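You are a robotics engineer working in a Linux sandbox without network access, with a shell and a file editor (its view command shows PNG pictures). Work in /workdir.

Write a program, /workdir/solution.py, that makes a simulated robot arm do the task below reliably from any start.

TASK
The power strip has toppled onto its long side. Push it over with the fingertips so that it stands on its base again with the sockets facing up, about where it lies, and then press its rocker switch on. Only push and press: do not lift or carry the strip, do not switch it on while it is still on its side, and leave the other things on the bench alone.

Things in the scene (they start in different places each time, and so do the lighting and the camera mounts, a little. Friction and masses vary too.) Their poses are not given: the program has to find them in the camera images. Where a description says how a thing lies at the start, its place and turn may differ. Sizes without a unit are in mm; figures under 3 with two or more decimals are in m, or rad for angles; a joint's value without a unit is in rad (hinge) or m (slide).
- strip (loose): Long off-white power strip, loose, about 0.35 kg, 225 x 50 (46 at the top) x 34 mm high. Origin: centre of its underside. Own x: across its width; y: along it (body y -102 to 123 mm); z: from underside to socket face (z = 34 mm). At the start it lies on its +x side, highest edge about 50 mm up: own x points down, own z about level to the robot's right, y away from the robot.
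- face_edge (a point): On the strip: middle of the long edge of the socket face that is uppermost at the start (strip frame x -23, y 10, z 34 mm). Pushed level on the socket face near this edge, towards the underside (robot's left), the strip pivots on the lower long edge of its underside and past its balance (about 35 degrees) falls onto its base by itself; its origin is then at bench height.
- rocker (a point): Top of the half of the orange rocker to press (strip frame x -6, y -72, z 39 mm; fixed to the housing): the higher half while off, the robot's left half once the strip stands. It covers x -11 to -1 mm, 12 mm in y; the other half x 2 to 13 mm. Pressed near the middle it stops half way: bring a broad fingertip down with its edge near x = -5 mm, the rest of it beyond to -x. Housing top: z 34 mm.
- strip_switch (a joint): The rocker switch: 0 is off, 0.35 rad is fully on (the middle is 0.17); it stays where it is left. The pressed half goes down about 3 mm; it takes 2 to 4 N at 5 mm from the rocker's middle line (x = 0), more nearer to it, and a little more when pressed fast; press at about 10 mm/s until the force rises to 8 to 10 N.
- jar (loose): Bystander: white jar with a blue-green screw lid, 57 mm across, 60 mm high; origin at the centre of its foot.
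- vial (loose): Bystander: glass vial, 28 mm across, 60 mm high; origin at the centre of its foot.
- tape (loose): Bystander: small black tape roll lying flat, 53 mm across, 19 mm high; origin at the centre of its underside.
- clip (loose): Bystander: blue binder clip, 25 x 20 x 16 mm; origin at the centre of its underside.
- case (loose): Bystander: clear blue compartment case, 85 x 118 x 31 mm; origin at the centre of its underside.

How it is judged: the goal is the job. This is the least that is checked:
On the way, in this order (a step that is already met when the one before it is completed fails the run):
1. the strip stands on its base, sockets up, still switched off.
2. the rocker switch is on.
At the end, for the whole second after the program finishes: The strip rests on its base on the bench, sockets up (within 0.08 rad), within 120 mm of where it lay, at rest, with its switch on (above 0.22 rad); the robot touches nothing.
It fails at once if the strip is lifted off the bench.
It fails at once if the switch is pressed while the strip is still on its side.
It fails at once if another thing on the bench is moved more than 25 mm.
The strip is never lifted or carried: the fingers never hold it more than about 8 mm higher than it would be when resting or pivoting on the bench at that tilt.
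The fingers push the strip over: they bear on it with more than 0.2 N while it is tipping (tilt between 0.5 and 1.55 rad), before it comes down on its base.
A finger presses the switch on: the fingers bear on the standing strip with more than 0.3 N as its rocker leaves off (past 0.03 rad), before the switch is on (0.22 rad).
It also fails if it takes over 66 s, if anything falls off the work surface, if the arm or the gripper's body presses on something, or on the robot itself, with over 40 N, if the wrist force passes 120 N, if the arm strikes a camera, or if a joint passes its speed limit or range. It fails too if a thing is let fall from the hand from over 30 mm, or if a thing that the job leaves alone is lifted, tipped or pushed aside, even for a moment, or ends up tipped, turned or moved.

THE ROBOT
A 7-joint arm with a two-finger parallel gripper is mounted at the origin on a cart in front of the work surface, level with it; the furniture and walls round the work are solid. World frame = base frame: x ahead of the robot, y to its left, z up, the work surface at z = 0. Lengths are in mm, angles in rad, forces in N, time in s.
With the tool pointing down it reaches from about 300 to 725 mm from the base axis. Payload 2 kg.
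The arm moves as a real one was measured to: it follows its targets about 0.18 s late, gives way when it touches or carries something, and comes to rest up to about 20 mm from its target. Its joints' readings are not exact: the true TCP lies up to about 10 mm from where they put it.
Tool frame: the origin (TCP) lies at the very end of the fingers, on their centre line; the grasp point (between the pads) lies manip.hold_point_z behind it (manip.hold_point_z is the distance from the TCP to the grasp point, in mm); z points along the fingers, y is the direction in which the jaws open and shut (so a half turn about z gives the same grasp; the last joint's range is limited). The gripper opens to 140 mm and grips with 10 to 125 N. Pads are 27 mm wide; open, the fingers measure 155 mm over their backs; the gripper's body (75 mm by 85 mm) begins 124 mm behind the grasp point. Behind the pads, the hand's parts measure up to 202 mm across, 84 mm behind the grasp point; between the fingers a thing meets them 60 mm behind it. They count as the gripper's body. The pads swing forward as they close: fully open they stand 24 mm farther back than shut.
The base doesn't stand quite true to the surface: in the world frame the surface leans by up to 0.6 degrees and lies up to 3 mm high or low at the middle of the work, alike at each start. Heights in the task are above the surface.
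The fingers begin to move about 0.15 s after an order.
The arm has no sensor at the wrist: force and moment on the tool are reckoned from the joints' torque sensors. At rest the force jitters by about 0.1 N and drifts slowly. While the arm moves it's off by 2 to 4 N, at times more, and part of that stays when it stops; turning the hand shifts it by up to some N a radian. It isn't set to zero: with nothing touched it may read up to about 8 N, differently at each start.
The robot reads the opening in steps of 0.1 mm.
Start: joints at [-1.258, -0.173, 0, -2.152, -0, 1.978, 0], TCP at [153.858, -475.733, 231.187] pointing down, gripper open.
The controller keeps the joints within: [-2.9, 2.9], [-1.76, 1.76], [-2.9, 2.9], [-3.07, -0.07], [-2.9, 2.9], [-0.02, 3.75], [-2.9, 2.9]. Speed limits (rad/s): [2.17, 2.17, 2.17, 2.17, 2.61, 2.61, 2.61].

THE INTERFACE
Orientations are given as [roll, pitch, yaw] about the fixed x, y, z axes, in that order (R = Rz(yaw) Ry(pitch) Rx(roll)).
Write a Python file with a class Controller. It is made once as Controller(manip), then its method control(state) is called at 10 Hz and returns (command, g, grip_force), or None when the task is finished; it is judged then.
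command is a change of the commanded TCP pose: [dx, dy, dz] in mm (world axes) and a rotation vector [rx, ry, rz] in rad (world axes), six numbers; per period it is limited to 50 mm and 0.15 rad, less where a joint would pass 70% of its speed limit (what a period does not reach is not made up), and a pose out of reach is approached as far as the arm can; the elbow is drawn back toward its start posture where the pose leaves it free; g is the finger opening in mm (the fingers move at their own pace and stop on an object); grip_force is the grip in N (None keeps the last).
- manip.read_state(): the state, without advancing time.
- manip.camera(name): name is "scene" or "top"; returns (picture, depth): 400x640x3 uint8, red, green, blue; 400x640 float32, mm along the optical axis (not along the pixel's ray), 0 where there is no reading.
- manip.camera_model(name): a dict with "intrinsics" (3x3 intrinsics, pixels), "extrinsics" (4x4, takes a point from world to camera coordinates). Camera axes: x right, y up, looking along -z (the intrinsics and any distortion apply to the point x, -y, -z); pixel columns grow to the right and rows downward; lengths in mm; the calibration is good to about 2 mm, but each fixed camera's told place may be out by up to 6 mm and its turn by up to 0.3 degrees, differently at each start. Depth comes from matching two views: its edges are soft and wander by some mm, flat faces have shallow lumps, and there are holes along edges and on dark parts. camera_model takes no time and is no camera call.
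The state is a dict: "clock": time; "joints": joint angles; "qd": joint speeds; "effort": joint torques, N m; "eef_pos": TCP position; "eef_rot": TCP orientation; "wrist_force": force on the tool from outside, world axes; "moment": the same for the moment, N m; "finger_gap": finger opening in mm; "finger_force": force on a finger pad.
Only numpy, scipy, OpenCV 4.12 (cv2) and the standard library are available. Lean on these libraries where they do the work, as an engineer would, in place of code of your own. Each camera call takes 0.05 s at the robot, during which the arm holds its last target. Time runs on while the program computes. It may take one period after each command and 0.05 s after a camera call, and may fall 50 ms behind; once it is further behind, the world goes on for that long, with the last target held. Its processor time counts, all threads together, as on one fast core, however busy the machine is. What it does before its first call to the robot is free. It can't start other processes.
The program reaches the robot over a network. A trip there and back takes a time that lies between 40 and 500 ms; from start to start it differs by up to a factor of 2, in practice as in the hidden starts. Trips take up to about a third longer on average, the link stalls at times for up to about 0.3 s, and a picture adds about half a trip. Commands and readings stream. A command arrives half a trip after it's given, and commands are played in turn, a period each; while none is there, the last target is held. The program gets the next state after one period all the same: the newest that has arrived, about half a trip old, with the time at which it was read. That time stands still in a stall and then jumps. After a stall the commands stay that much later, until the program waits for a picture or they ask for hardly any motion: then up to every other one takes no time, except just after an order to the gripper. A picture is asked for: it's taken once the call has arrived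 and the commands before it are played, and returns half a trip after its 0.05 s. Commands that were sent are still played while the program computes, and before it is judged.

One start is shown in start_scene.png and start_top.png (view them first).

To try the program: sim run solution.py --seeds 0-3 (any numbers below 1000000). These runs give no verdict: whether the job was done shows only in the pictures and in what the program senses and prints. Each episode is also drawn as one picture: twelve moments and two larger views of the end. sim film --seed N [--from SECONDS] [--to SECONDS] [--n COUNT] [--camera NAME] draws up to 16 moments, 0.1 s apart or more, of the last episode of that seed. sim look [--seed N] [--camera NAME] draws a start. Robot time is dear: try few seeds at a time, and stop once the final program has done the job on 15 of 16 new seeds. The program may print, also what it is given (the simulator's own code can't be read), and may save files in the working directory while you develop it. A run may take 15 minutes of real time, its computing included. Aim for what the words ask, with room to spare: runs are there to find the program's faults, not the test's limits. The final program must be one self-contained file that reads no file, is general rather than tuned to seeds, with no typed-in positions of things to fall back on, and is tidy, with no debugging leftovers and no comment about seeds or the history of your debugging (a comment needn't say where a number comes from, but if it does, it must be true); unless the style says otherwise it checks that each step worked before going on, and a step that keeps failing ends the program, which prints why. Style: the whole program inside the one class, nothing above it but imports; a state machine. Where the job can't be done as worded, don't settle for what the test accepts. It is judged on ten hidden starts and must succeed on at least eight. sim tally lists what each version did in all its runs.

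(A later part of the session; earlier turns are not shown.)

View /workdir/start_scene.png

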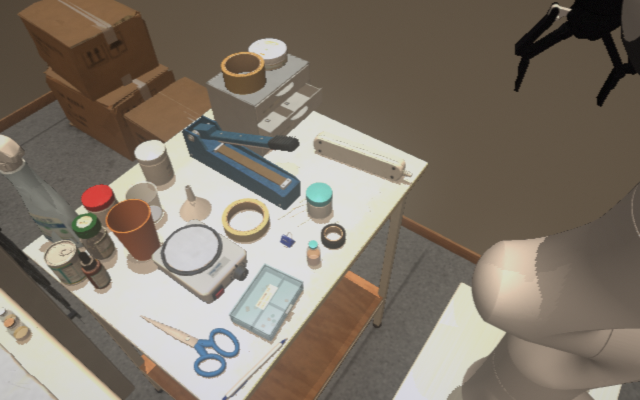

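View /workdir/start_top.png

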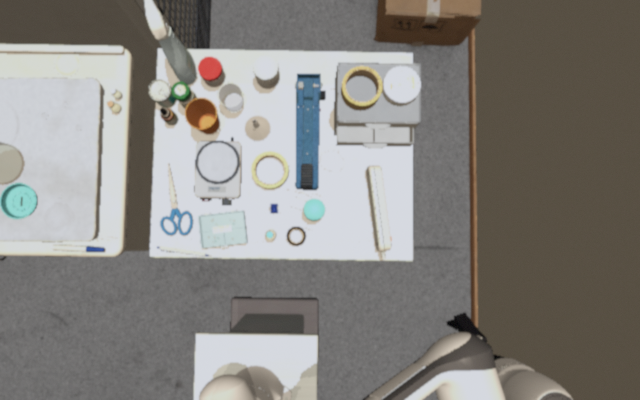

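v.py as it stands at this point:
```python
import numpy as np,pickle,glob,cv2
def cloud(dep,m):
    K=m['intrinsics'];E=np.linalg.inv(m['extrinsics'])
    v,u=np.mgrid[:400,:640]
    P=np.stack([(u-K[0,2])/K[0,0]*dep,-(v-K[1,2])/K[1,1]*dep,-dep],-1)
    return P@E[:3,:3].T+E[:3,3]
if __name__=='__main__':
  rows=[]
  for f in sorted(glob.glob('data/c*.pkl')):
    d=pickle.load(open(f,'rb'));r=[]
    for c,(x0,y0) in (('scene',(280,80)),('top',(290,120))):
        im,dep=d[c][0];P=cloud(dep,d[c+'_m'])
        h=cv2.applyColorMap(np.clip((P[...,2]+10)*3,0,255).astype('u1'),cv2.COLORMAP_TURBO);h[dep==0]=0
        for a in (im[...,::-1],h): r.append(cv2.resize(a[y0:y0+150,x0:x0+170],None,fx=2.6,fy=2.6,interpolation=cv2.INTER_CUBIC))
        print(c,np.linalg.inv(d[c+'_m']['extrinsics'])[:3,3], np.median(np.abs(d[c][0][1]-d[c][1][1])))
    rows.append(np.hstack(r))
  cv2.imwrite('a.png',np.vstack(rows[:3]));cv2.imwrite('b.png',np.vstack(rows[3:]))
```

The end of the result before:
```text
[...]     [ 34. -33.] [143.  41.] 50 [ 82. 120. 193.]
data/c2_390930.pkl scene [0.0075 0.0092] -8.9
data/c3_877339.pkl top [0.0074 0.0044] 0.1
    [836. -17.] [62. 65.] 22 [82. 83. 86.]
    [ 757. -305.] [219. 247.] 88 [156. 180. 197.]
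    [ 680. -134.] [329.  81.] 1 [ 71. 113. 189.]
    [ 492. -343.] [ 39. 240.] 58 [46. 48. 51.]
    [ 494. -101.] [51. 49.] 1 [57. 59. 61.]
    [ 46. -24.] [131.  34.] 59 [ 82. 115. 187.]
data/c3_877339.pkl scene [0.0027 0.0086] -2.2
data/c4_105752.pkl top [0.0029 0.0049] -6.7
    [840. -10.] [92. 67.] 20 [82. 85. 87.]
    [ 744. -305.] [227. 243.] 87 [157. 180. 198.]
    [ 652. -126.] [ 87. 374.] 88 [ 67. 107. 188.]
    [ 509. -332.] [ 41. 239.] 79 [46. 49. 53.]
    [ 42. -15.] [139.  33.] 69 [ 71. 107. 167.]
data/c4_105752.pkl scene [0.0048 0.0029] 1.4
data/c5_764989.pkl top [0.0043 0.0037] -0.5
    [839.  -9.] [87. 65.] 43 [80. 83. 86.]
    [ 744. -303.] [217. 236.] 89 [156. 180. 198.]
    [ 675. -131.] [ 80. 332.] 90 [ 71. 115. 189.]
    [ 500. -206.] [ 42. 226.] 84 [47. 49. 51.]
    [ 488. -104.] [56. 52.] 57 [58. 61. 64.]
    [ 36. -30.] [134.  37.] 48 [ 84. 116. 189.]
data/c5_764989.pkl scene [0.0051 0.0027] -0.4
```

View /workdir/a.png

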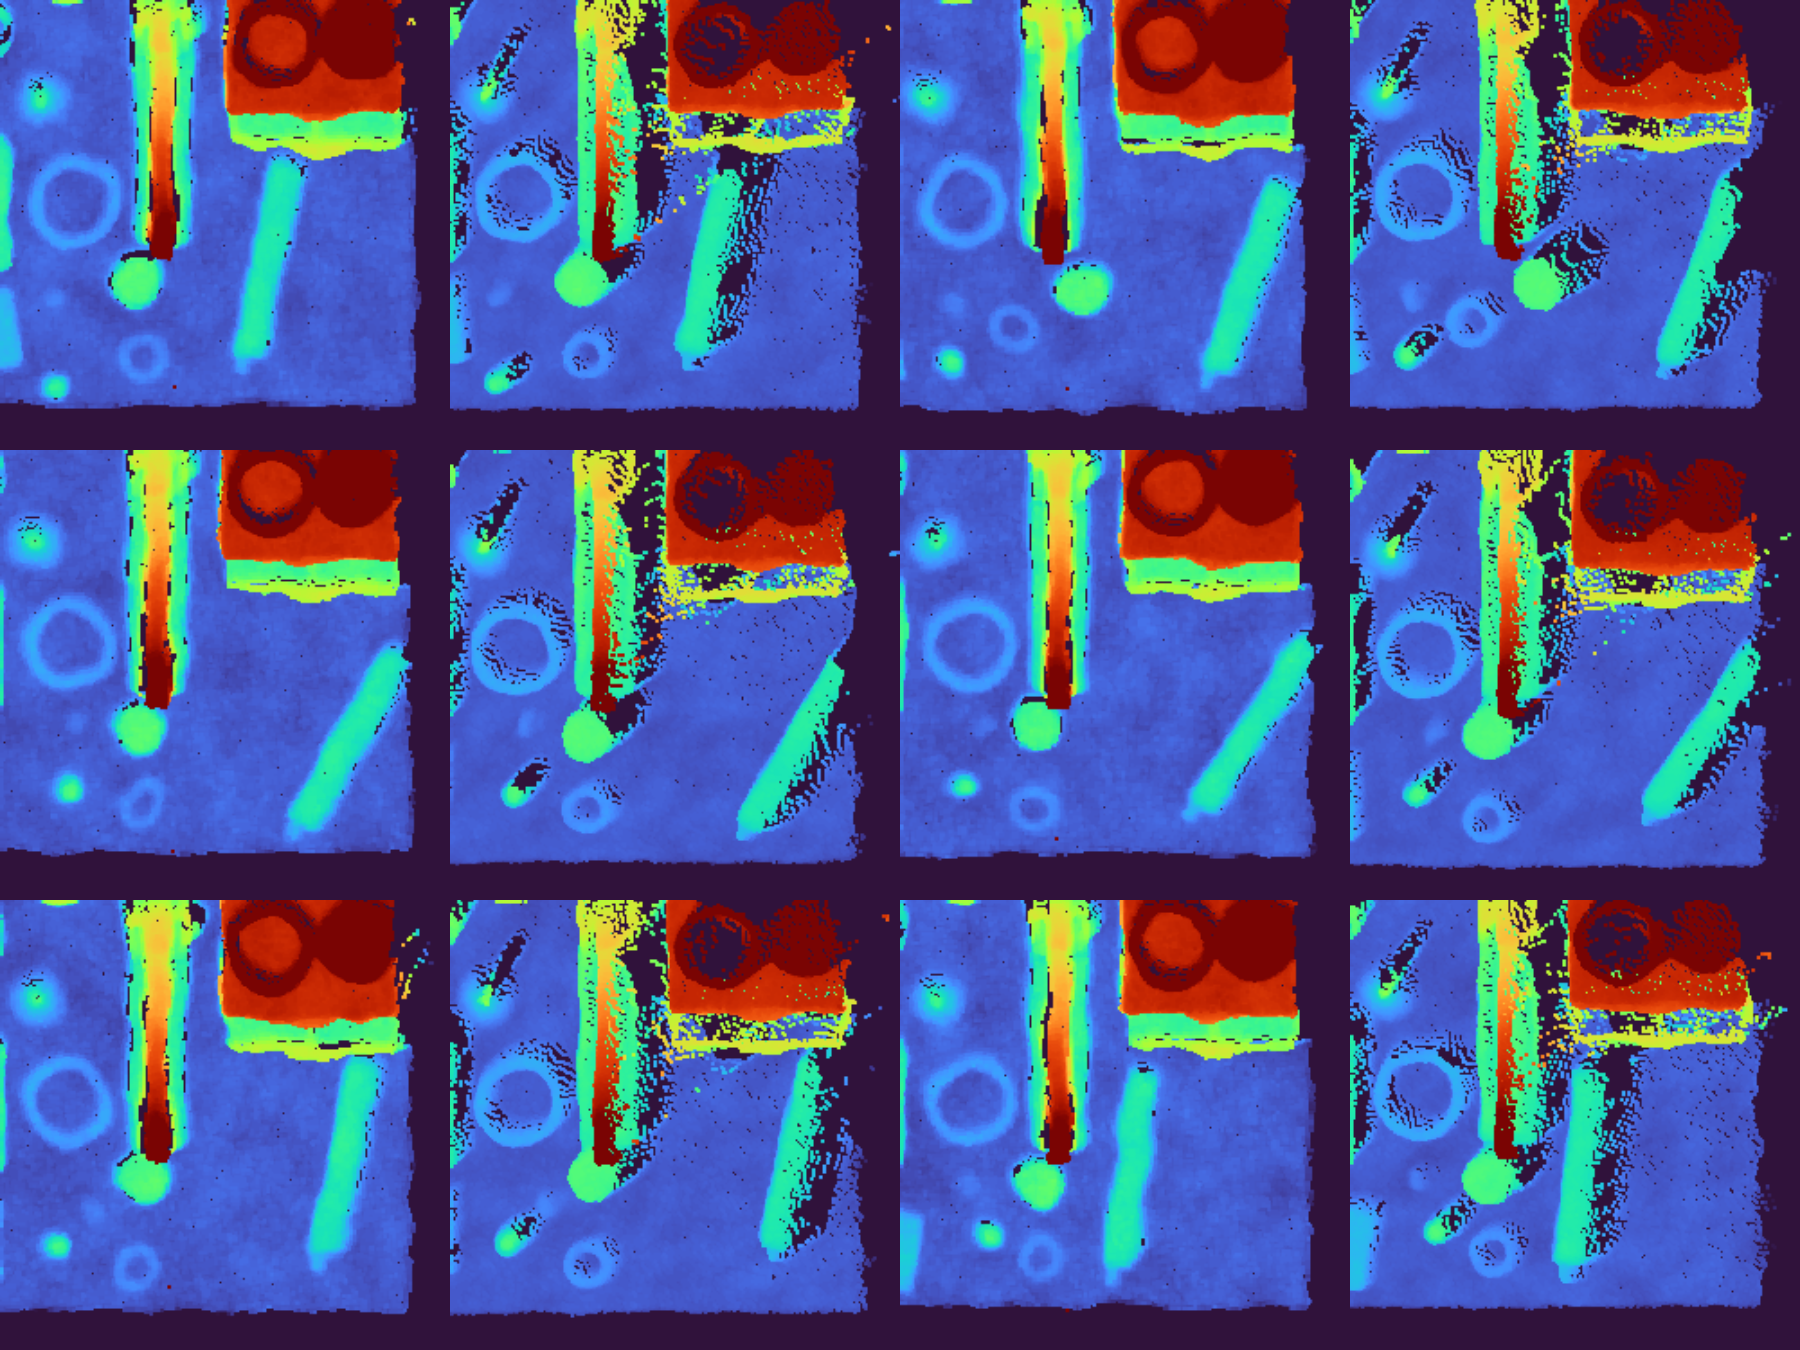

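```bash
cd /workdir; cat > exp1.py <<'E'
import numpy as np, pickle
from scipy.spatial.transform import Rotation as Rot
class Controller:
    def __init__(s, m):
        s.m=m; s.g=s.run(); s.log=[]; s.pics=[]; s.tag=''
    def control(s, st):
        s.st=st
        if not s.log: s.p=st['eef_pos'].copy(); s.R=Rot.from_euler('xyz',st['eef_rot'])
        c=next(s.g,None)
        if c is None:
            pickle.dump((s.log,s.pics),open('/workdir/data/e1.pkl','wb')); return None
        s.p=s.p+c[:3]; s.R=Rot.from_rotvec(c[3:])*s.R
        s.log.append((s.tag,s.p.copy(),s.R.as_rotvec(),st))
        return c,0,40
    def mv(s,p,T,R=None,w=8):
        d=np.r_[np.array(p)-s.p,(R*s.R.inv()).as_rotvec() if R is not None else np.zeros(3)]
        n=int(T*10)
        for i in range(n): yield d/n
        for i in range(w): yield np.zeros(6)
    def pic(s):
        s.pics.append((s.st,{c:(s.m.camera(c),s.m.camera_model(c)) for c in('scene','top')}))
    def run(s):
        R=Rot.from_rotvec([0.2,0,0])*Rot.from_euler('xyz',[np.pi,0,-np.pi/2])
        s.tag='go';yield from s.mv([410,-240,120],3,R,10)
        s.tag='dn';yield from s.mv([410,-240,40],1.5,w=10)
        s.pic()
        for d in ([0,3,0],[0,3,0],[0,-3,0],[0,-3,0],[3,0,0],[3,0,0],[-6,0,0]):
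            s.tag='step';yield from s.mv(s.p+d,0.2,w=7)
        s.tag='touch';f0=s.st['wrist_force'][2]
        for i in range(80):
            if s.st['wrist_force'][2]-f0>8:break
            yield np.array([0,0,-1.,0,0,0])
        yield from s.mv(s.p,0.1)
        s.pic()
        s.tag='up';yield from s.mv(s.p+[0,0,40],1.5)
        s.pic()
        s.tag='lat';yield from s.mv(s.p+[0,-25,12],1.5)
E
sim run exp1.py --seeds 1; cat > l.py <<'E'
import pickle,numpy as np,sys
from scipy.spatial.transform import Rotation as Rot
np.set_printoptions(precision=1,suppress=True,linewidth=200,floatmode='fixed')
log,pics=pickle.load(open('data/e1.pkl','rb'))
for i,(t,p,r,st) in enumerate(log):
    if i>25 and (t in('touch',) or i%2==0): print(i,t,'%.2f'%st['clock'],p,st['eef_pos'],(Rot.from_rotvec(r)*Rot.from_euler('xyz',st['eef_rot']).inv()).as_rotvec()*1000,st['wrist_force'],st['finger_gap'])
import cv2
cv2.imwrite('a.png',np.vstack([np.hstack([d['scene'][0][0][...,::-1],d['top'][0][0][...,::-1],cv2.resize(d['scene'][0][0][110:190,320:420,::-1],None,fx=5,fy=5,interpolation=0)]) for st,d in pics]))
E
python3 l.py
```

View /workdir/a.png

```text
seed 1: ran (25.82 s)
  peaks (forces smoothed over 0.04 s; joint_speed as a share of its limit): {'wrist_N': 9.78, 'joint_speed': 0.12}
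seed 1 drawn, picture: /workdir/pics/film_7_1.png
1 run
26 go 2.57 [ 384.4 -263.5  130.9] [ 345.1 -294.3  147.3] [ 23.4  -9.8 -64.7] [-0.2 -3.5 -1.8] 0.0
28 go 2.75 [ 401.5 -247.8  123.6] [ 360.0 -279.7  140.1] [ 25.8  -9.6 -66.6] [-0.3 -3.2 -2.3] 0.0
30 go 2.95 [ 410.0 -240.0  120.0] [ 375.7 -263.4  131.9] [ 21.4 -10.7 -56.3] [-2.2 -3.5 -1.0] 0.0
32 go 3.16 [ 410.0 -240.0  120.0] [ 391.4 -246.4  123.2] [ 10.5 -13.0 -34.8] [ 0.4 -3.2 -2.0] 0.0
34 go 3.36 [ 410.0 -240.0  120.0] [ 398.8 -238.0  118.3] [  5.2 -17.1 -30.0] [-1.3 -2.7 -1.7] 0.0
36 go 3.56 [ 410.0 -240.0  120.0] [ 399.3 -239.0  118.5] [  5.2 -16.4 -27.4] [-0.4 -2.1 -2.0] 0.0
38 go 3.77 [ 410.0 -240.0  120.0] [ 399.2 -239.9  118.8] [  5.3 -15.5 -25.2] [-0.4 -1.9 -2.8] 0.0
40 dn 3.97 [ 410.0 -240.0  114.7] [ 399.4 -239.7  118.9] [  5.0 -15.2 -25.8] [-0.4 -1.9 -2.3] 0.0
42 dn 4.17 [ 410.0 -240.0  104.0] [ 399.5 -239.5  118.9] [  4.7 -14.9 -26.1] [-0.7 -1.7 -2.5] 0.0
44 dn 4.37 [ 410.0 -240.0   93.3] [ 401.0 -240.3  115.8] [  5.2 -13.4 -25.5] [-2.0 -1.8 -2.2] 0.0
46 dn 4.57 [ 410.0 -240.0   82.7] [ 403.4 -241.4  106.2] [  3.7 -13.7 -24.1] [-0.2 -2.9 -2.2] 0.0
48 dn 4.77 [ 410.0 -240.0   72.0] [ 404.4 -242.0   94.5] [  2.2 -15.5 -22.1] [-0.7 -2.4 -0.5] 0.0
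50 dn 4.97 [ 410.0 -240.0   61.3] [ 404.5 -242.1   83.5] [  2.2 -16.9 -20.0] [-0.2 -4.5 -1.3] 0.0
52 dn 5.16 [ 410.0 -240.0   50.7] [ 404.6 -241.9   73.6] [  2.5 -17.4 -17.5] [-0.4 -2.4  0.5] 0.0
54 dn 5.37 [ 410.0 -240.0   40.0] [ 404.7 -241.7   62.6] [  2.7 -17.9 -14.3] [-0.7 -2.7 -0.1] 0.0
56 dn 5.55 [ 410.0 -240.0   40.0] [ 404.9 -241.6   52.9] [  2.8 -18.5 -11.2] [-0.1 -3.0 -1.1] 0.0
58 dn 5.77 [ 410.0 -240.0   40.0] [ 404.7 -241.2   42.7] [  1.6 -20.8  -8.4] [-0.9 -3.8 -0.7] 0.0
60 dn 5.96 [ 410.0 -240.0   40.0] [ 404.4 -241.0   40.5] [  0.6 -22.2  -7.5] [-1.3 -3.6 -0.7] 0.0
62 dn 6.16 [ 410.0 -240.0   40.0] [ 404.5 -241.1   40.5] [  0.8 -22.1  -7.1] [-1.5 -3.6 -0.9] 0.0
64 dn 6.37 [ 410.0 -240.0   40.0] [ 404.5 -241.1   40.5] [  0.9 -22.2  -6.8] [-1.9 -3.6 -1.0] 0.0
66 step 6.92 [ 410.0 -237.0   40.0] [ 404.6 -241.0   40.4] [  1.0 -22.4  -6.3] [-1.5 -3.3 -0.9] 0.0
68 step 7.12 [ 410.0 -237.0   40.0] [ 404.9 -240.6   40.5] [  0.7 -22.2  -6.6] [-1.9 -3.9 -0.8] 0.0
70 step 7.31 [ 410.0 -237.0   40.0] [ 405.8 -239.1   40.5] [  0.0 -21.7  -8.7] [-2.1 -3.8 -0.9] 0.0
72 step 7.52 [ 410.0 -237.0   40.0] [ 406.0 -238.7   40.5] [  0.0 -21.8  -9.2] [-2.3 -4.1 -0.7] 0.0
74 step 7.72 [ 410.0 -235.5   40.0] [ 405.9 -239.0   40.5] [  0.2 -21.9  -8.4] [-1.7 -4.0 -0.7] 0.0
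76 step 7.92 [ 410.0 -234.0   40.0] [ 405.9 -239.0   40.4] [  0.2 -22.0  -8.2] [-1.8 -4.3 -0.7] 0.0
78 step 8.12 [ 410.0 -234.0   40.0] [ 406.3 -237.3   40.0] [ -0.9 -22.1  -9.7] [-0.9 -4.0 -0.1] 0.0
80 step 8.32 [ 410.0 -234.0   40.0] [ 406.5 -236.0   39.5] [ -1.3 -22.3 -11.4] [-1.0 -3.8 -0.3] 0.0
82 step 8.53 [ 410.0 -234.0   40.0] [ 406.4 -236.1   39.5] [ -1.2 -22.5 -10.8] [-1.1 -3.6 -0.4] 0.0
84 step 8.72 [ 410.0 -237.0   40.0] [ 406.3 -236.3   39.5] [ -1.1 -22.5 -10.4] [-1.3 -3.6 -0.2] 0.0
86 step 8.93 [ 410.0 -237.0   40.0] [ 406.1 -236.6   39.5] [ -0.9 -22.6  -9.7] [-1.3 -3.4 -0.2] 0.0
88 step 9.12 [ 410.0 -237.0   40.0] [ 405.3 -238.1   39.4] [ -0.5 -22.8  -6.4] [-0.9 -4.0 -0.9] 0.0
90 step 9.31 [ 410.0 -237.0   40.0] [ 405.1 -238.4   39.4] [ -0.4 -22.9  -5.5] [-0.7 -3.6 -0.5] 0.0
92 step 9.53 [ 410.0 -238.5   40.0] [ 405.2 -238.2   39.4] [ -0.3 -23.0  -6.1] [-0.6 -3.8 -0.5] 0.0
94 step 9.72 [ 410.0 -240.0   40.0] [ 405.2 -238.3   39.4] [ -0.1 -23.1  -6.1] [-0.5 -3.6 -0.4] 0.0
96 step 9.93 [ 410.0 -240.0   40.0] [ 404.6 -239.3   39.4] [  0.2 -23.2  -3.8] [-1.6 -3.6 -1.0] 0.0
98 step 10.12 [ 410.0 -240.0   40.0] [ 404.0 -240.3   39.4] [  0.4 -23.4  -1.4] [-1.0 -3.8 -1.1] 0.0
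100 step 10.32 [ 410.0 -240.0   40.0] [ 404.0 -240.3   39.4] [  0.4 -23.4  -1.6] [-0.8 -4.0 -1.0] 0.0
102 step 10.53 [ 413.0 -240.0   40.0] [ 404.0 -240.2   39.4] [  0.5 -23.4  -1.8] [-0.7 -3.8 -1.0] 0.0
104 step 10.71 [ 413.0 -240.0   40.0] [ 404.2 -240.2   39.4] [  0.7 -23.3  -2.1] [-0.6 -4.0 -1.1] 0.0
106 step 10.93 [ 413.0 -240.0   40.0] [ 405.1 -239.5   39.4] [  1.6 -22.4  -4.3] [ 0.0 -3.8 -1.3] 0.0
108 step 11.12 [ 413.0 -240.0   40.0] [ 405.3 -239.3   39.4] [  1.7 -22.3  -5.0] [ 0.3 -3.5 -1.5] 0.0
110 step 11.31 [ 414.5 -240.0   40.0] [ 405.2 -239.4   39.4] [  1.8 -22.4  -4.7] [ 0.2 -3.9 -1.5] 0.0
112 step 11.53 [ 416.0 -240.0   40.0] [ 405.2 -239.4   39.4] [  1.9 -22.4  -4.6] [ 0.3 -3.9 -1.4] 0.0
114 step 11.72 [ 416.0 -240.0   40.0] [ 405.8 -239.1   39.5] [  2.6 -21.7  -6.1] [ 0.0 -4.2 -1.9] 0.0
116 step 11.93 [ 416.0 -240.0   40.0] [ 406.4 -238.5   39.5] [  3.0 -21.3  -7.8] [-0.2 -4.6 -2.1] 0.0
118 step 12.12 [ 416.0 -240.0   40.0] [ 406.4 -238.5   39.5] [  3.0 -21.3  -7.7] [-0.1 -4.8 -2.0] 0.0
120 step 12.32 [ 410.0 -240.0   40.0] [ 406.3 -238.6   39.5] [  3.1 -21.3  -7.5] [-0.2 -4.7 -1.9] 0.0
122 step 12.53 [ 410.0 -240.0   40.0] [ 406.1 -239.0   39.5] [  3.1 -21.4  -6.7] [-0.2 -4.1 -1.2] 0.0
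124 step 12.71 [ 410.0 -240.0   40.0] [ 405.1 -240.6   39.4] [  3.4 -21.7  -2.9] [-0.8 -3.1 -0.6] 0.0
126 step 12.93 [ 410.0 -240.0   40.0] [ 404.8 -241.1   39.4] [  3.5 -21.7  -1.8] [-1.0 -3.0 -0.8] 0.0
128 touch 13.12 [ 410.0 -240.0   39.0] [ 404.8 -241.1   39.4] [  3.5 -21.7  -1.8] [-0.9 -3.0 -0.8] 0.0
129 touch 13.22 [ 410.0 -240.0   38.0] [ 404.8 -241.1   39.4] [  3.5 -21.7  -1.8] [-1.1 -3.1 -0.8] 0.0
130 touch 13.32 [ 410.0 -240.0   37.0] [ 404.8 -241.1   39.4] [  3.5 -21.7  -1.8] [-1.0 -3.0 -0.8] 0.0
131 touch 13.43 [ 410.0 -240.0   36.0] [ 404.8 -241.1   39.4] [  3.5 -21.7  -1.8] [-1.0 -3.1 -0.7] 0.0
132 touch 13.53 [ 410.0 -240.0   35.0] [ 404.8 -241.1   39.4] [  3.5 -21.7  -1.8] [-1.0 -3.0 -0.7] 0.0
133 touch 13.62 [ 410.0 -240.0   34.0] [ 404.8 -241.1   39.4] [  3.5 -21.8  -1.8] [-1.0 -3.0 -0.7] 0.0
134 touch 13.71 [ 410.0 -240.0   33.0] [ 404.7 -241.0   39.2] [  3.3 -22.0  -1.8] [-0.9 -2.8 -0.8] 0.0
135 touch 13.82 [ 410.0 -240.0   32.0] [ 404.7 -241.0   38.5] [  3.1 -22.3  -1.4] [-0.4 -2.5 -1.5] 0.0
136 touch 13.93 [ 410.0 -240.0   31.0] [ 404.8 -241.1   37.6] [  3.0 -22.5  -1.0] [-1.0 -2.4 -2.1] 0.0
137 touch 14.02 [ 410.0 -240.0   30.0] [ 404.8 -241.2   36.6] [  2.9 -22.7  -0.5] [-0.6 -2.6 -1.5] 0.0
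138 touch 14.12 [ 410.0 -240.0   29.0] [ 404.9 -241.3   35.3] [  2.8 -22.9   0.0] [-1.0 -2.4 -1.2] 0.0
139 touch 14.22 [ 410.0 -240.0   28.0] [ 404.9 -241.3   34.3] [  2.8 -23.1   0.5] [-0.1 -2.2 -1.0] 0.0
140 touch 14.32 [ 410.0 -240.0   27.0] [ 405.0 -241.4   33.4] [  2.7 -23.3   0.8] [-1.0 -2.5 -1.3] 0.0
141 touch 14.43 [ 410.0 -240.0   26.0] [ 405.1 -241.4   32.3] [  2.7 -23.4   1.3] [-1.1 -2.7 -1.6] 0.0
142 touch 14.52 [ 410.0 -240.0   25.0] [ 405.1 -241.4   31.4] [  2.7 -23.5   1.6] [-1.5 -2.6 -1.7] 0.0
143 touch 14.62 [ 410.0 -240.0   24.0] [ 405.2 -241.5   30.3] [  2.8 -23.6   2.1] [-0.8 -2.1 -1.7] 0.0
144 touch 14.72 [ 410.0 -240.0   23.0] [ 405.2 -241.5   29.3] [  2.8 -23.7   2.5] [-0.5 -2.5 -1.2] 0.0
145 touch 14.81 [ 410.0 -240.0   22.0] [ 405.2 -241.5   28.5] [  2.8 -23.7   2.7] [-0.6 -2.6 -1.4] 0.0
146 touch 14.93 [ 410.0 -240.0   21.0] [ 405.2 -241.5   27.3] [  2.7 -23.7   2.8] [-1.3 -1.8 -1.1] 0.0
147 touch 15.03 [ 410.0 -240.0   20.0] [ 405.2 -241.5   26.3] [  2.7 -23.7   2.8] [-0.8 -3.1 -1.2] 0.0
148 touch 15.11 [ 410.0 -240.0   19.0] [ 405.2 -241.5   25.5] [  2.6 -23.6   2.8] [-1.1 -3.9 -0.7] 0.0
149 touch 15.22 [ 410.0 -240.0   18.0] [ 405.1 -241.5   24.3] [  2.6 -23.6   2.9] [-1.0 -3.5 -1.6] 0.0
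150 touch 15.32 [ 410.0 -240.0   17.0] [ 405.1 -241.6   23.3] [  2.6 -23.6   2.9] [-0.9 -3.4 -2.0] 0.0
151 touch 15.43 [ 410.0 -240.0   16.0] [ 405.1 -241.6   22.3] [  2.5 -23.6   2.9] [-0.5 -3.5 -1.3] 0.0
152 touch 15.52 [ 410.0 -240.0   15.0] [ 405.1 -241.6   21.4] [  2.5 -23.5   2.9] [-0.6 -3.8 -1.7] 0.0
153 touch 15.62 [ 410.0 -240.0   14.0] [ 405.1 -241.6   20.4] [  2.5 -23.5   2.9] [-1.1 -4.0 -2.1] 0.0
154 touch 15.72 [ 410.0 -240.0   13.0] [ 405.1 -241.7   19.4] [  2.4 -23.5   3.0] [-1.1 -3.7 -2.0] 0.0
155 touch 15.82 [ 410.0 -240.0   12.0] [ 405.1 -241.7   18.5] [  2.3 -23.6   3.0] [-1.6 -3.1 -2.3] 0.0
156 touch 15.93 [ 410.0 -240.0   11.0] [ 405.1 -241.7   17.6] [  2.3 -23.5   3.0] [-2.1 -2.8 -2.2] 0.0
157 touch 16.02 [ 410.0 -240.0   10.0] [ 405.1 -241.8   16.7] [  2.4 -23.4   3.0] [-2.5 -3.6 -1.3] 0.0
158 touch 16.12 [ 410.0 -240.0    9.0] [ 405.1 -241.8   15.7] [  2.4 -23.4   3.1] [-1.9 -4.1 -1.3] 0.0
159 touch 16.23 [ 410.0 -240.0    8.0] [ 405.1 -241.8   14.7] [  2.3 -23.4   3.1] [-2.1 -4.0 -0.9] 0.0
160 touch 16.32 [ 410.0 -240.0    7.0] [ 405.0 -241.8   13.7] [  2.3 -23.4   3.1] [-1.8 -3.2 -1.2] 0.0
161 touch 16.42 [ 410.0 -240.0    6.0] [ 405.0 -241.9   12.7] [  2.3 -23.4   3.1] [-1.7 -4.1 -0.8] 0.0
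162 touch 16.52 [ 410.0 -240.0    5.0] [ 405.0 -241.9   11.6] [  2.3 -23.4   3.1] [-1.7 -3.5 -1.1] 0.0
163 touch 16.62 [ 410.0 -240.0    4.0] [ 405.0 -242.0   10.6] [  2.2 -23.4   3.2] [-1.8 -3.1 -0.6] 0.0
164 touch 16.73 [ 410.0 -240.0    3.0] [ 405.0 -242.0    9.6] [  2.2 -23.4   3.2] [-2.2 -3.4 -0.3] 0.0
165 touch 16.82 [ 410.0 -240.0    2.0] [ 404.9 -242.0    8.6] [  2.2 -23.4   3.2] [-2.2 -3.7 -0.7] 0.0
166 touch 16.91 [ 410.0 -240.0    1.0] [ 404.9 -242.1    7.8] [  2.2 -23.4   3.3] [-1.6 -3.5 -1.1] 0.0
167 touch 17.02 [ 410.0 -240.0    0.0] [ 404.9 -242.1    6.6] [  2.2 -23.4   3.3] [-1.9 -3.9 -0.5] 0.0
168 touch 17.12 [ 410.0 -240.0   -1.0] [ 404.9 -242.2    5.6] [  2.2 -23.4   3.3] [-1.8 -3.1 -0.5] 0.0
169 touch 17.23 [ 410.0 -240.0   -2.0] [ 404.8 -242.2    4.6] [  2.2 -23.4   3.4] [-1.6 -2.2 -0.7] 0.0
170 touch 17.32 [ 410.0 -240.0   -3.0] [ 404.9 -242.2    4.0] [  2.0 -23.2   3.5] [-2.4 -2.7  2.6] -0.0
171 touch 17.43 [ 410.0 -240.0   -4.0] [ 404.9 -242.2    4.0] [  2.0 -23.2   3.5] [-2.2 -2.9  2.7] -0.0
172 touch 17.51 [ 410.0 -240.0   -5.0] [ 404.9 -242.2    4.0] [  2.0 -23.2   3.4] [-2.2 -2.9  2.6] -0.0
173 touch 17.62 [ 410.0 -240.0   -6.0] [ 404.9 -242.2    4.0] [  2.0 -23.1   3.3] [-2.3 -2.9  2.7] -0.0
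174 touch 17.72 [ 410.0 -240.0   -7.0] [ 404.9 -242.2    3.9] [  2.0 -23.0   3.2] [-2.5 -2.7  3.3] -0.0
175 touch 17.82 [ 410.0 -240.0   -8.0] [ 404.9 -242.2    3.9] [  2.1 -22.8   3.1] [-2.6 -2.5  4.2] -0.0
176 touch 17.93 [ 410.0 -240.0   -9.0] [ 404.9 -242.2    3.9] [  2.1 -22.7   3.0] [-2.9 -2.6  5.0] -0.0
177 touch 18.02 [ 410.0 -240.0  -10.0] [ 404.9 -242.2    3.8] [  2.1 -22.5   3.0] [-3.2 -2.5  5.7] -0.0
178 touch 18.12 [ 410.0 -240.0  -11.0] [ 404.9 -242.2    3.8] [  2.1 -22.4   2.9] [-3.4 -2.6  6.5] -0.0
179 touch 18.23 [ 410.0 -240.0  -11.0] [ 404.9 -242.2    3.8] [  2.1 -22.3   2.9] [-3.6 -2.8  7.4] -0.0
180 touch 18.32 [ 410.0 -240.0  -11.0] [ 405.0 -242.2    3.7] [  2.2 -22.2   2.8] [-3.8 -2.8  8.2] -0.0
181 touch 18.43 [ 410.0 -240.0  -11.0] [ 405.0 -242.2    3.7] [  2.2 -22.1   2.7] [-4.1 -2.7  9.0] -0.0
182 touch 18.52 [ 410.0 -240.0  -11.0] [ 405.0 -242.2    3.7] [  2.2 -22.0   2.7] [-4.1 -2.8  9.0] -0.0
183 touch 18.62 [ 410.0 -240.0  -11.0] [ 405.0 -242.2    3.7] [  2.2 -22.0   2.7] [-4.1 -2.7  9.0] -0.0
184 touch 18.73 [ 410.0 -240.0  -11.0] [ 405.0 -242.2    3.7] [  2.2 -22.0   2.7] [-4.1 -2.8  9.0] -0.0
185 touch 18.82 [ 410.0 -240.0  -11.0] [ 405.0 -242.2    3.7] [  2.2 -22.0   2.7] [-4.1 -2.8  9.0] -0.0
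186 touch 18.93 [ 410.0 -240.0  -11.0] [ 405.0 -242.2    3.7] [  2.2 -22.0   2.7] [-4.1 -2.9  9.0] -0.0
187 touch 19.02 [ 410.0 -240.0  -11.0] [ 405.0 -242.2    3.7] [  2.2 -22.0   2.7] [-4.2 -2.9  9.1] -0.0
188 up 19.12 [ 410.0 -240.0   -8.3] [ 405.0 -242.2    3.7] [  2.2 -22.0   2.7] [-4.2 -2.9  9.0] -0.0
190 up 19.71 [ 410.0 -240.0   -3.0] [ 405.0 -242.2    3.7] [  2.2 -22.0   2.7] [-4.2 -3.0  9.1] -0.0
192 up 19.91 [ 410.0 -240.0    2.3] [ 405.0 -242.2    3.7] [  2.2 -22.0   2.7] [-4.1 -3.0  9.0] -0.0
194 up 20.11 [ 410.0 -240.0    7.7] [ 405.0 -242.2    3.8] [  2.3 -21.8   2.7] [-4.2 -2.9  6.2] -0.0
196 up 20.30 [ 410.0 -240.0   13.0] [ 405.1 -242.3    4.0] [  2.5 -21.6   2.7] [-4.1 -2.7  3.3] -0.0
198 up 20.50 [ 410.0 -240.0   18.3] [ 405.3 -242.4    4.2] [  2.9 -21.1   2.7] [-1.6 -3.3 -0.9] -0.0
200 up 20.71 [ 410.0 -240.0   23.7] [ 406.4 -243.3    6.3] [  5.6 -17.6   2.7] [-1.7 -4.4 -0.0] -0.0
202 up 20.91 [ 410.0 -240.0   29.0] [ 408.9 -245.2   10.9] [ 11.4 -10.0   2.8] [-1.5 -3.7 -2.5] -0.0
204 up 21.11 [ 410.0 -240.0   29.0] [ 411.3 -247.0   15.7] [17.1 -2.4  2.8] [-0.5 -4.4 -2.0] -0.0
206 up 21.30 [ 410.0 -240.0   29.0] [ 411.9 -247.0   19.9] [17.9  0.1  1.9] [-0.0 -2.8 -2.1] -0.0
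208 up 21.50 [ 410.0 -240.0   29.0] [ 412.1 -247.1   21.2] [18.4  1.1  1.7] [-0.6 -3.2 -1.8] -0.0
210 up 21.70 [ 410.0 -240.0   29.0] [ 412.1 -247.0   21.1] [18.3  1.0  1.6] [-0.4 -3.3 -1.7] -0.0
212 lat 22.23 [ 410.0 -243.3   30.6] [ 412.1 -247.0   21.1] [18.2  0.9  1.6] [-0.3 -3.2 -1.7] -0.0
214 lat 22.43 [ 410.0 -246.7   32.2] [ 412.1 -247.0   21.1] [18.2  0.9  1.6] [-0.3 -3.2 -1.7] -0.0
216 lat 22.63 [ 410.0 -250.0   33.8] [ 411.9 -247.3   21.4] [18.2  0.9  2.2] [-0.7 -2.8 -1.6] -0.0
218 lat 22.82 [ 410.0 -253.3   35.4] [ 411.9 -249.4   23.0] [17.9  0.9  5.4] [ 0.3 -3.0 -1.3] -0.0
220 lat 23.03 [ 410.0 -256.7   37.0] [ 412.4 -252.4   25.3] [17.7  1.3  9.4] [-1.1 -1.4 -0.6] -0.0
222 lat 23.23 [ 410.0 -260.0   38.6] [ 412.8 -254.9   27.3] [17.4  1.9 11.5] [-0.1 -1.9 -1.3] -0.0
224 lat 23.43 [ 410.0 -263.3   40.2] [ 413.0 -257.7   29.3] [16.9  2.9 12.3] [ 0.1 -2.4 -1.5] -0.0
226 lat 23.62 [ 410.0 -265.0   41.0] [ 413.0 -260.7   31.4] [16.3  4.0 13.1] [-0.3 -2.2 -1.6] -0.0
228 lat 23.82 [ 410.0 -265.0   41.0] [ 413.1 -263.7   33.5] [15.7  5.3 13.8] [ 0.7 -3.3 -1.6] -0.0
230 lat 24.02 [ 410.0 -265.0   41.0] [ 413.2 -265.2   34.6] [15.6  6.1 14.4] [ 0.0 -2.6 -2.3] -0.0
232 lat 24.23 [ 410.0 -265.0   41.0] [ 413.2 -265.2   34.6] [15.5  6.0 14.4] [-0.1 -2.6 -2.2] -0.0
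```

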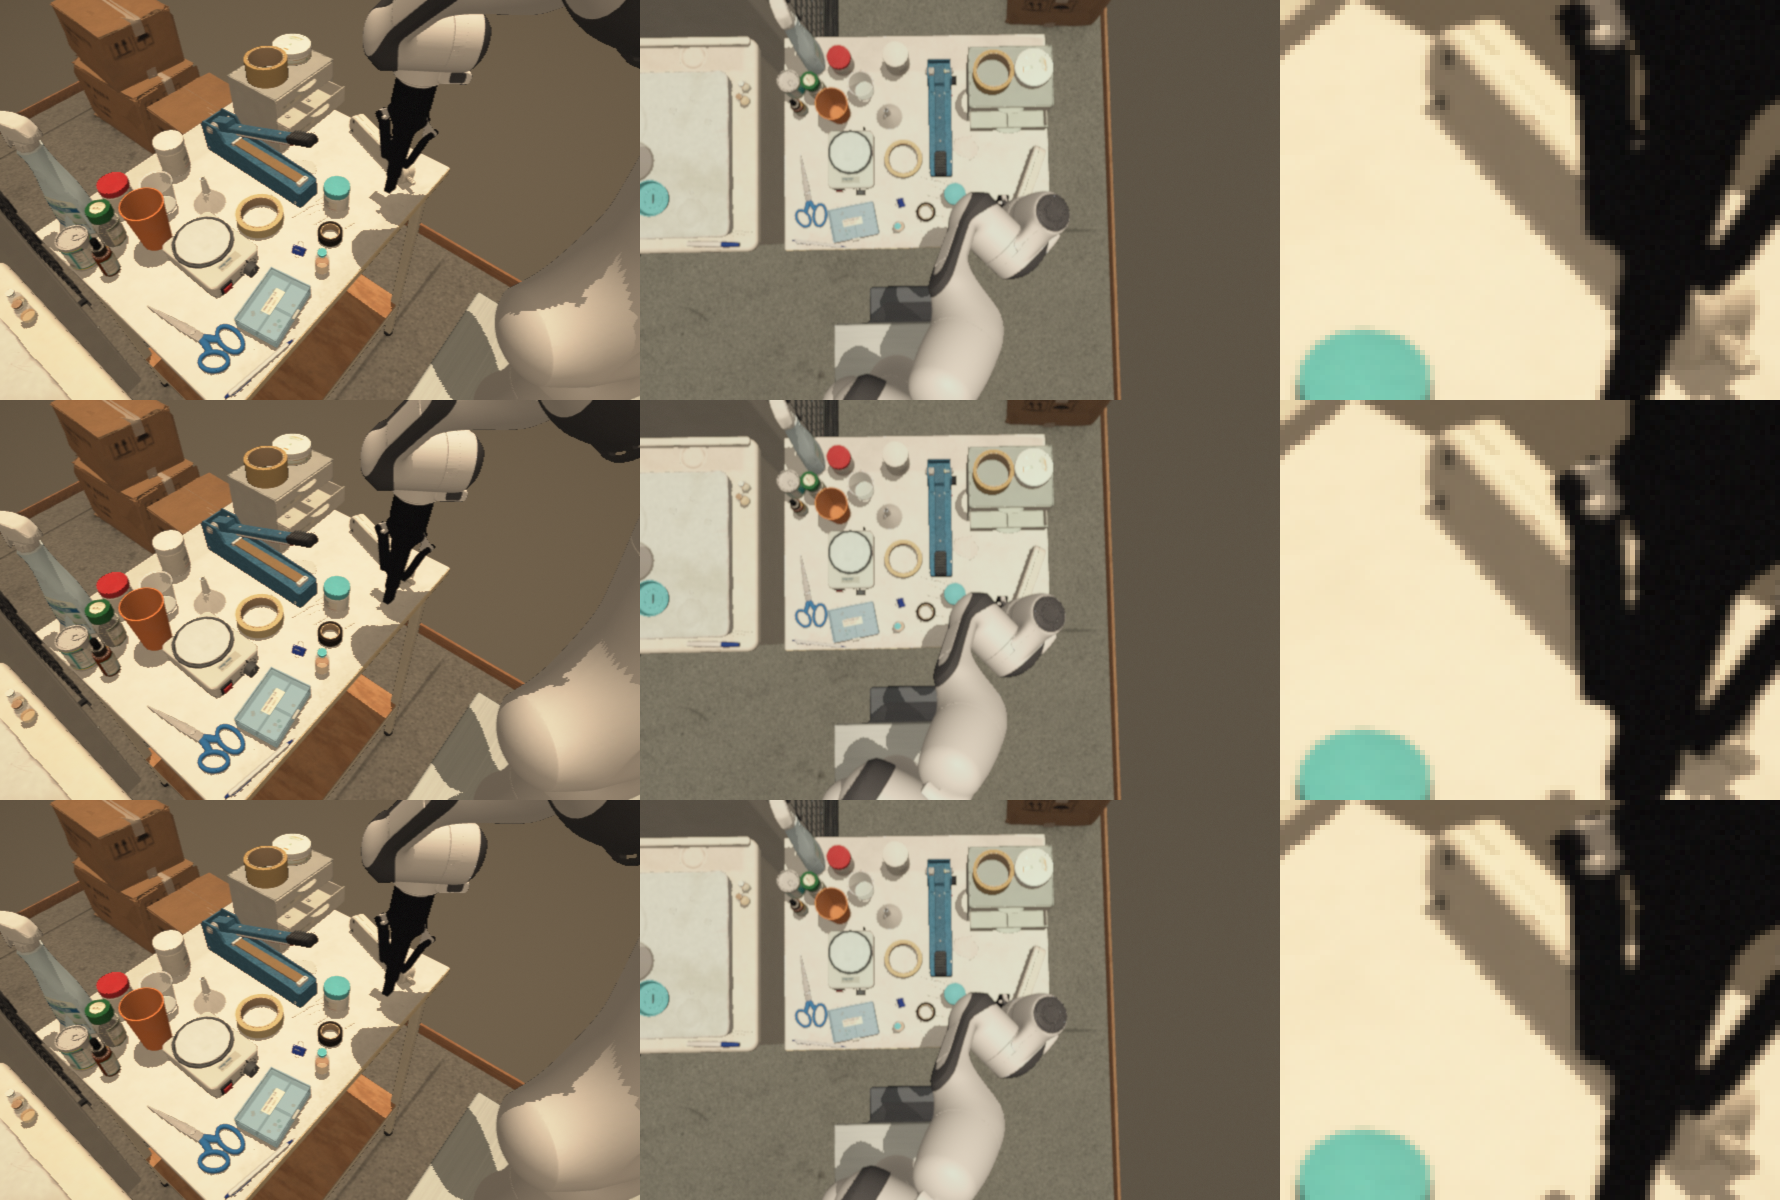

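```bash
cd /workdir; cat > l2.py <<'E'
import pickle,numpy as np,cv2,itertools
from scipy.spatial.transform import Rotation as Rot
from v import cloud
log,pics=pickle.load(open('data/e1.pkl','rb'))
def proj(P,m):
    q=P@m['extrinsics'][:3,:3].T+m['extrinsics'][:3,3];q=q*[1,-1,-1];q=q@m['intrinsics'].T;return q[...,:2]/q[...,2:]
out=[]
for st,d in pics:
    (im,dep),m=d['scene'];R=Rot.from_euler('xyz',st['eef_rot'])
    B=np.array(list(itertools.product([-13.5,13.5],[-7.5,7.5],[0,-60])));uv=proj(R.apply(B)+st['eef_pos'],m)
    x0,y0=360,160
    a=cv2.resize(im[y0:y0+55,x0:x0+55,::-1],None,fx=10,fy=10,interpolation=0)
    for i in range(8):
        for j in range(i):
            if (B[i]!=B[j]).sum()==1: cv2.line(a,*[tuple(((uv[k]-[x0,y0]+.5)*10).astype(int)) for k in(i,j)],(0,0,255),1)
    P=cloud(dep,m);h=cv2.applyColorMap(np.clip((P[...,2]+10)*2,0,255).astype('u1'),cv2.COLORMAP_TURBO);h[dep==0]=0
    out.append(np.vstack([a,cv2.resize(h[y0:y0+55,x0:x0+55],None,fx=10,fy=10,interpolation=0)]))
cv2.imwrite('a.png',np.hstack(out))
E
python3 l2.py
```

View /workdir/a.png

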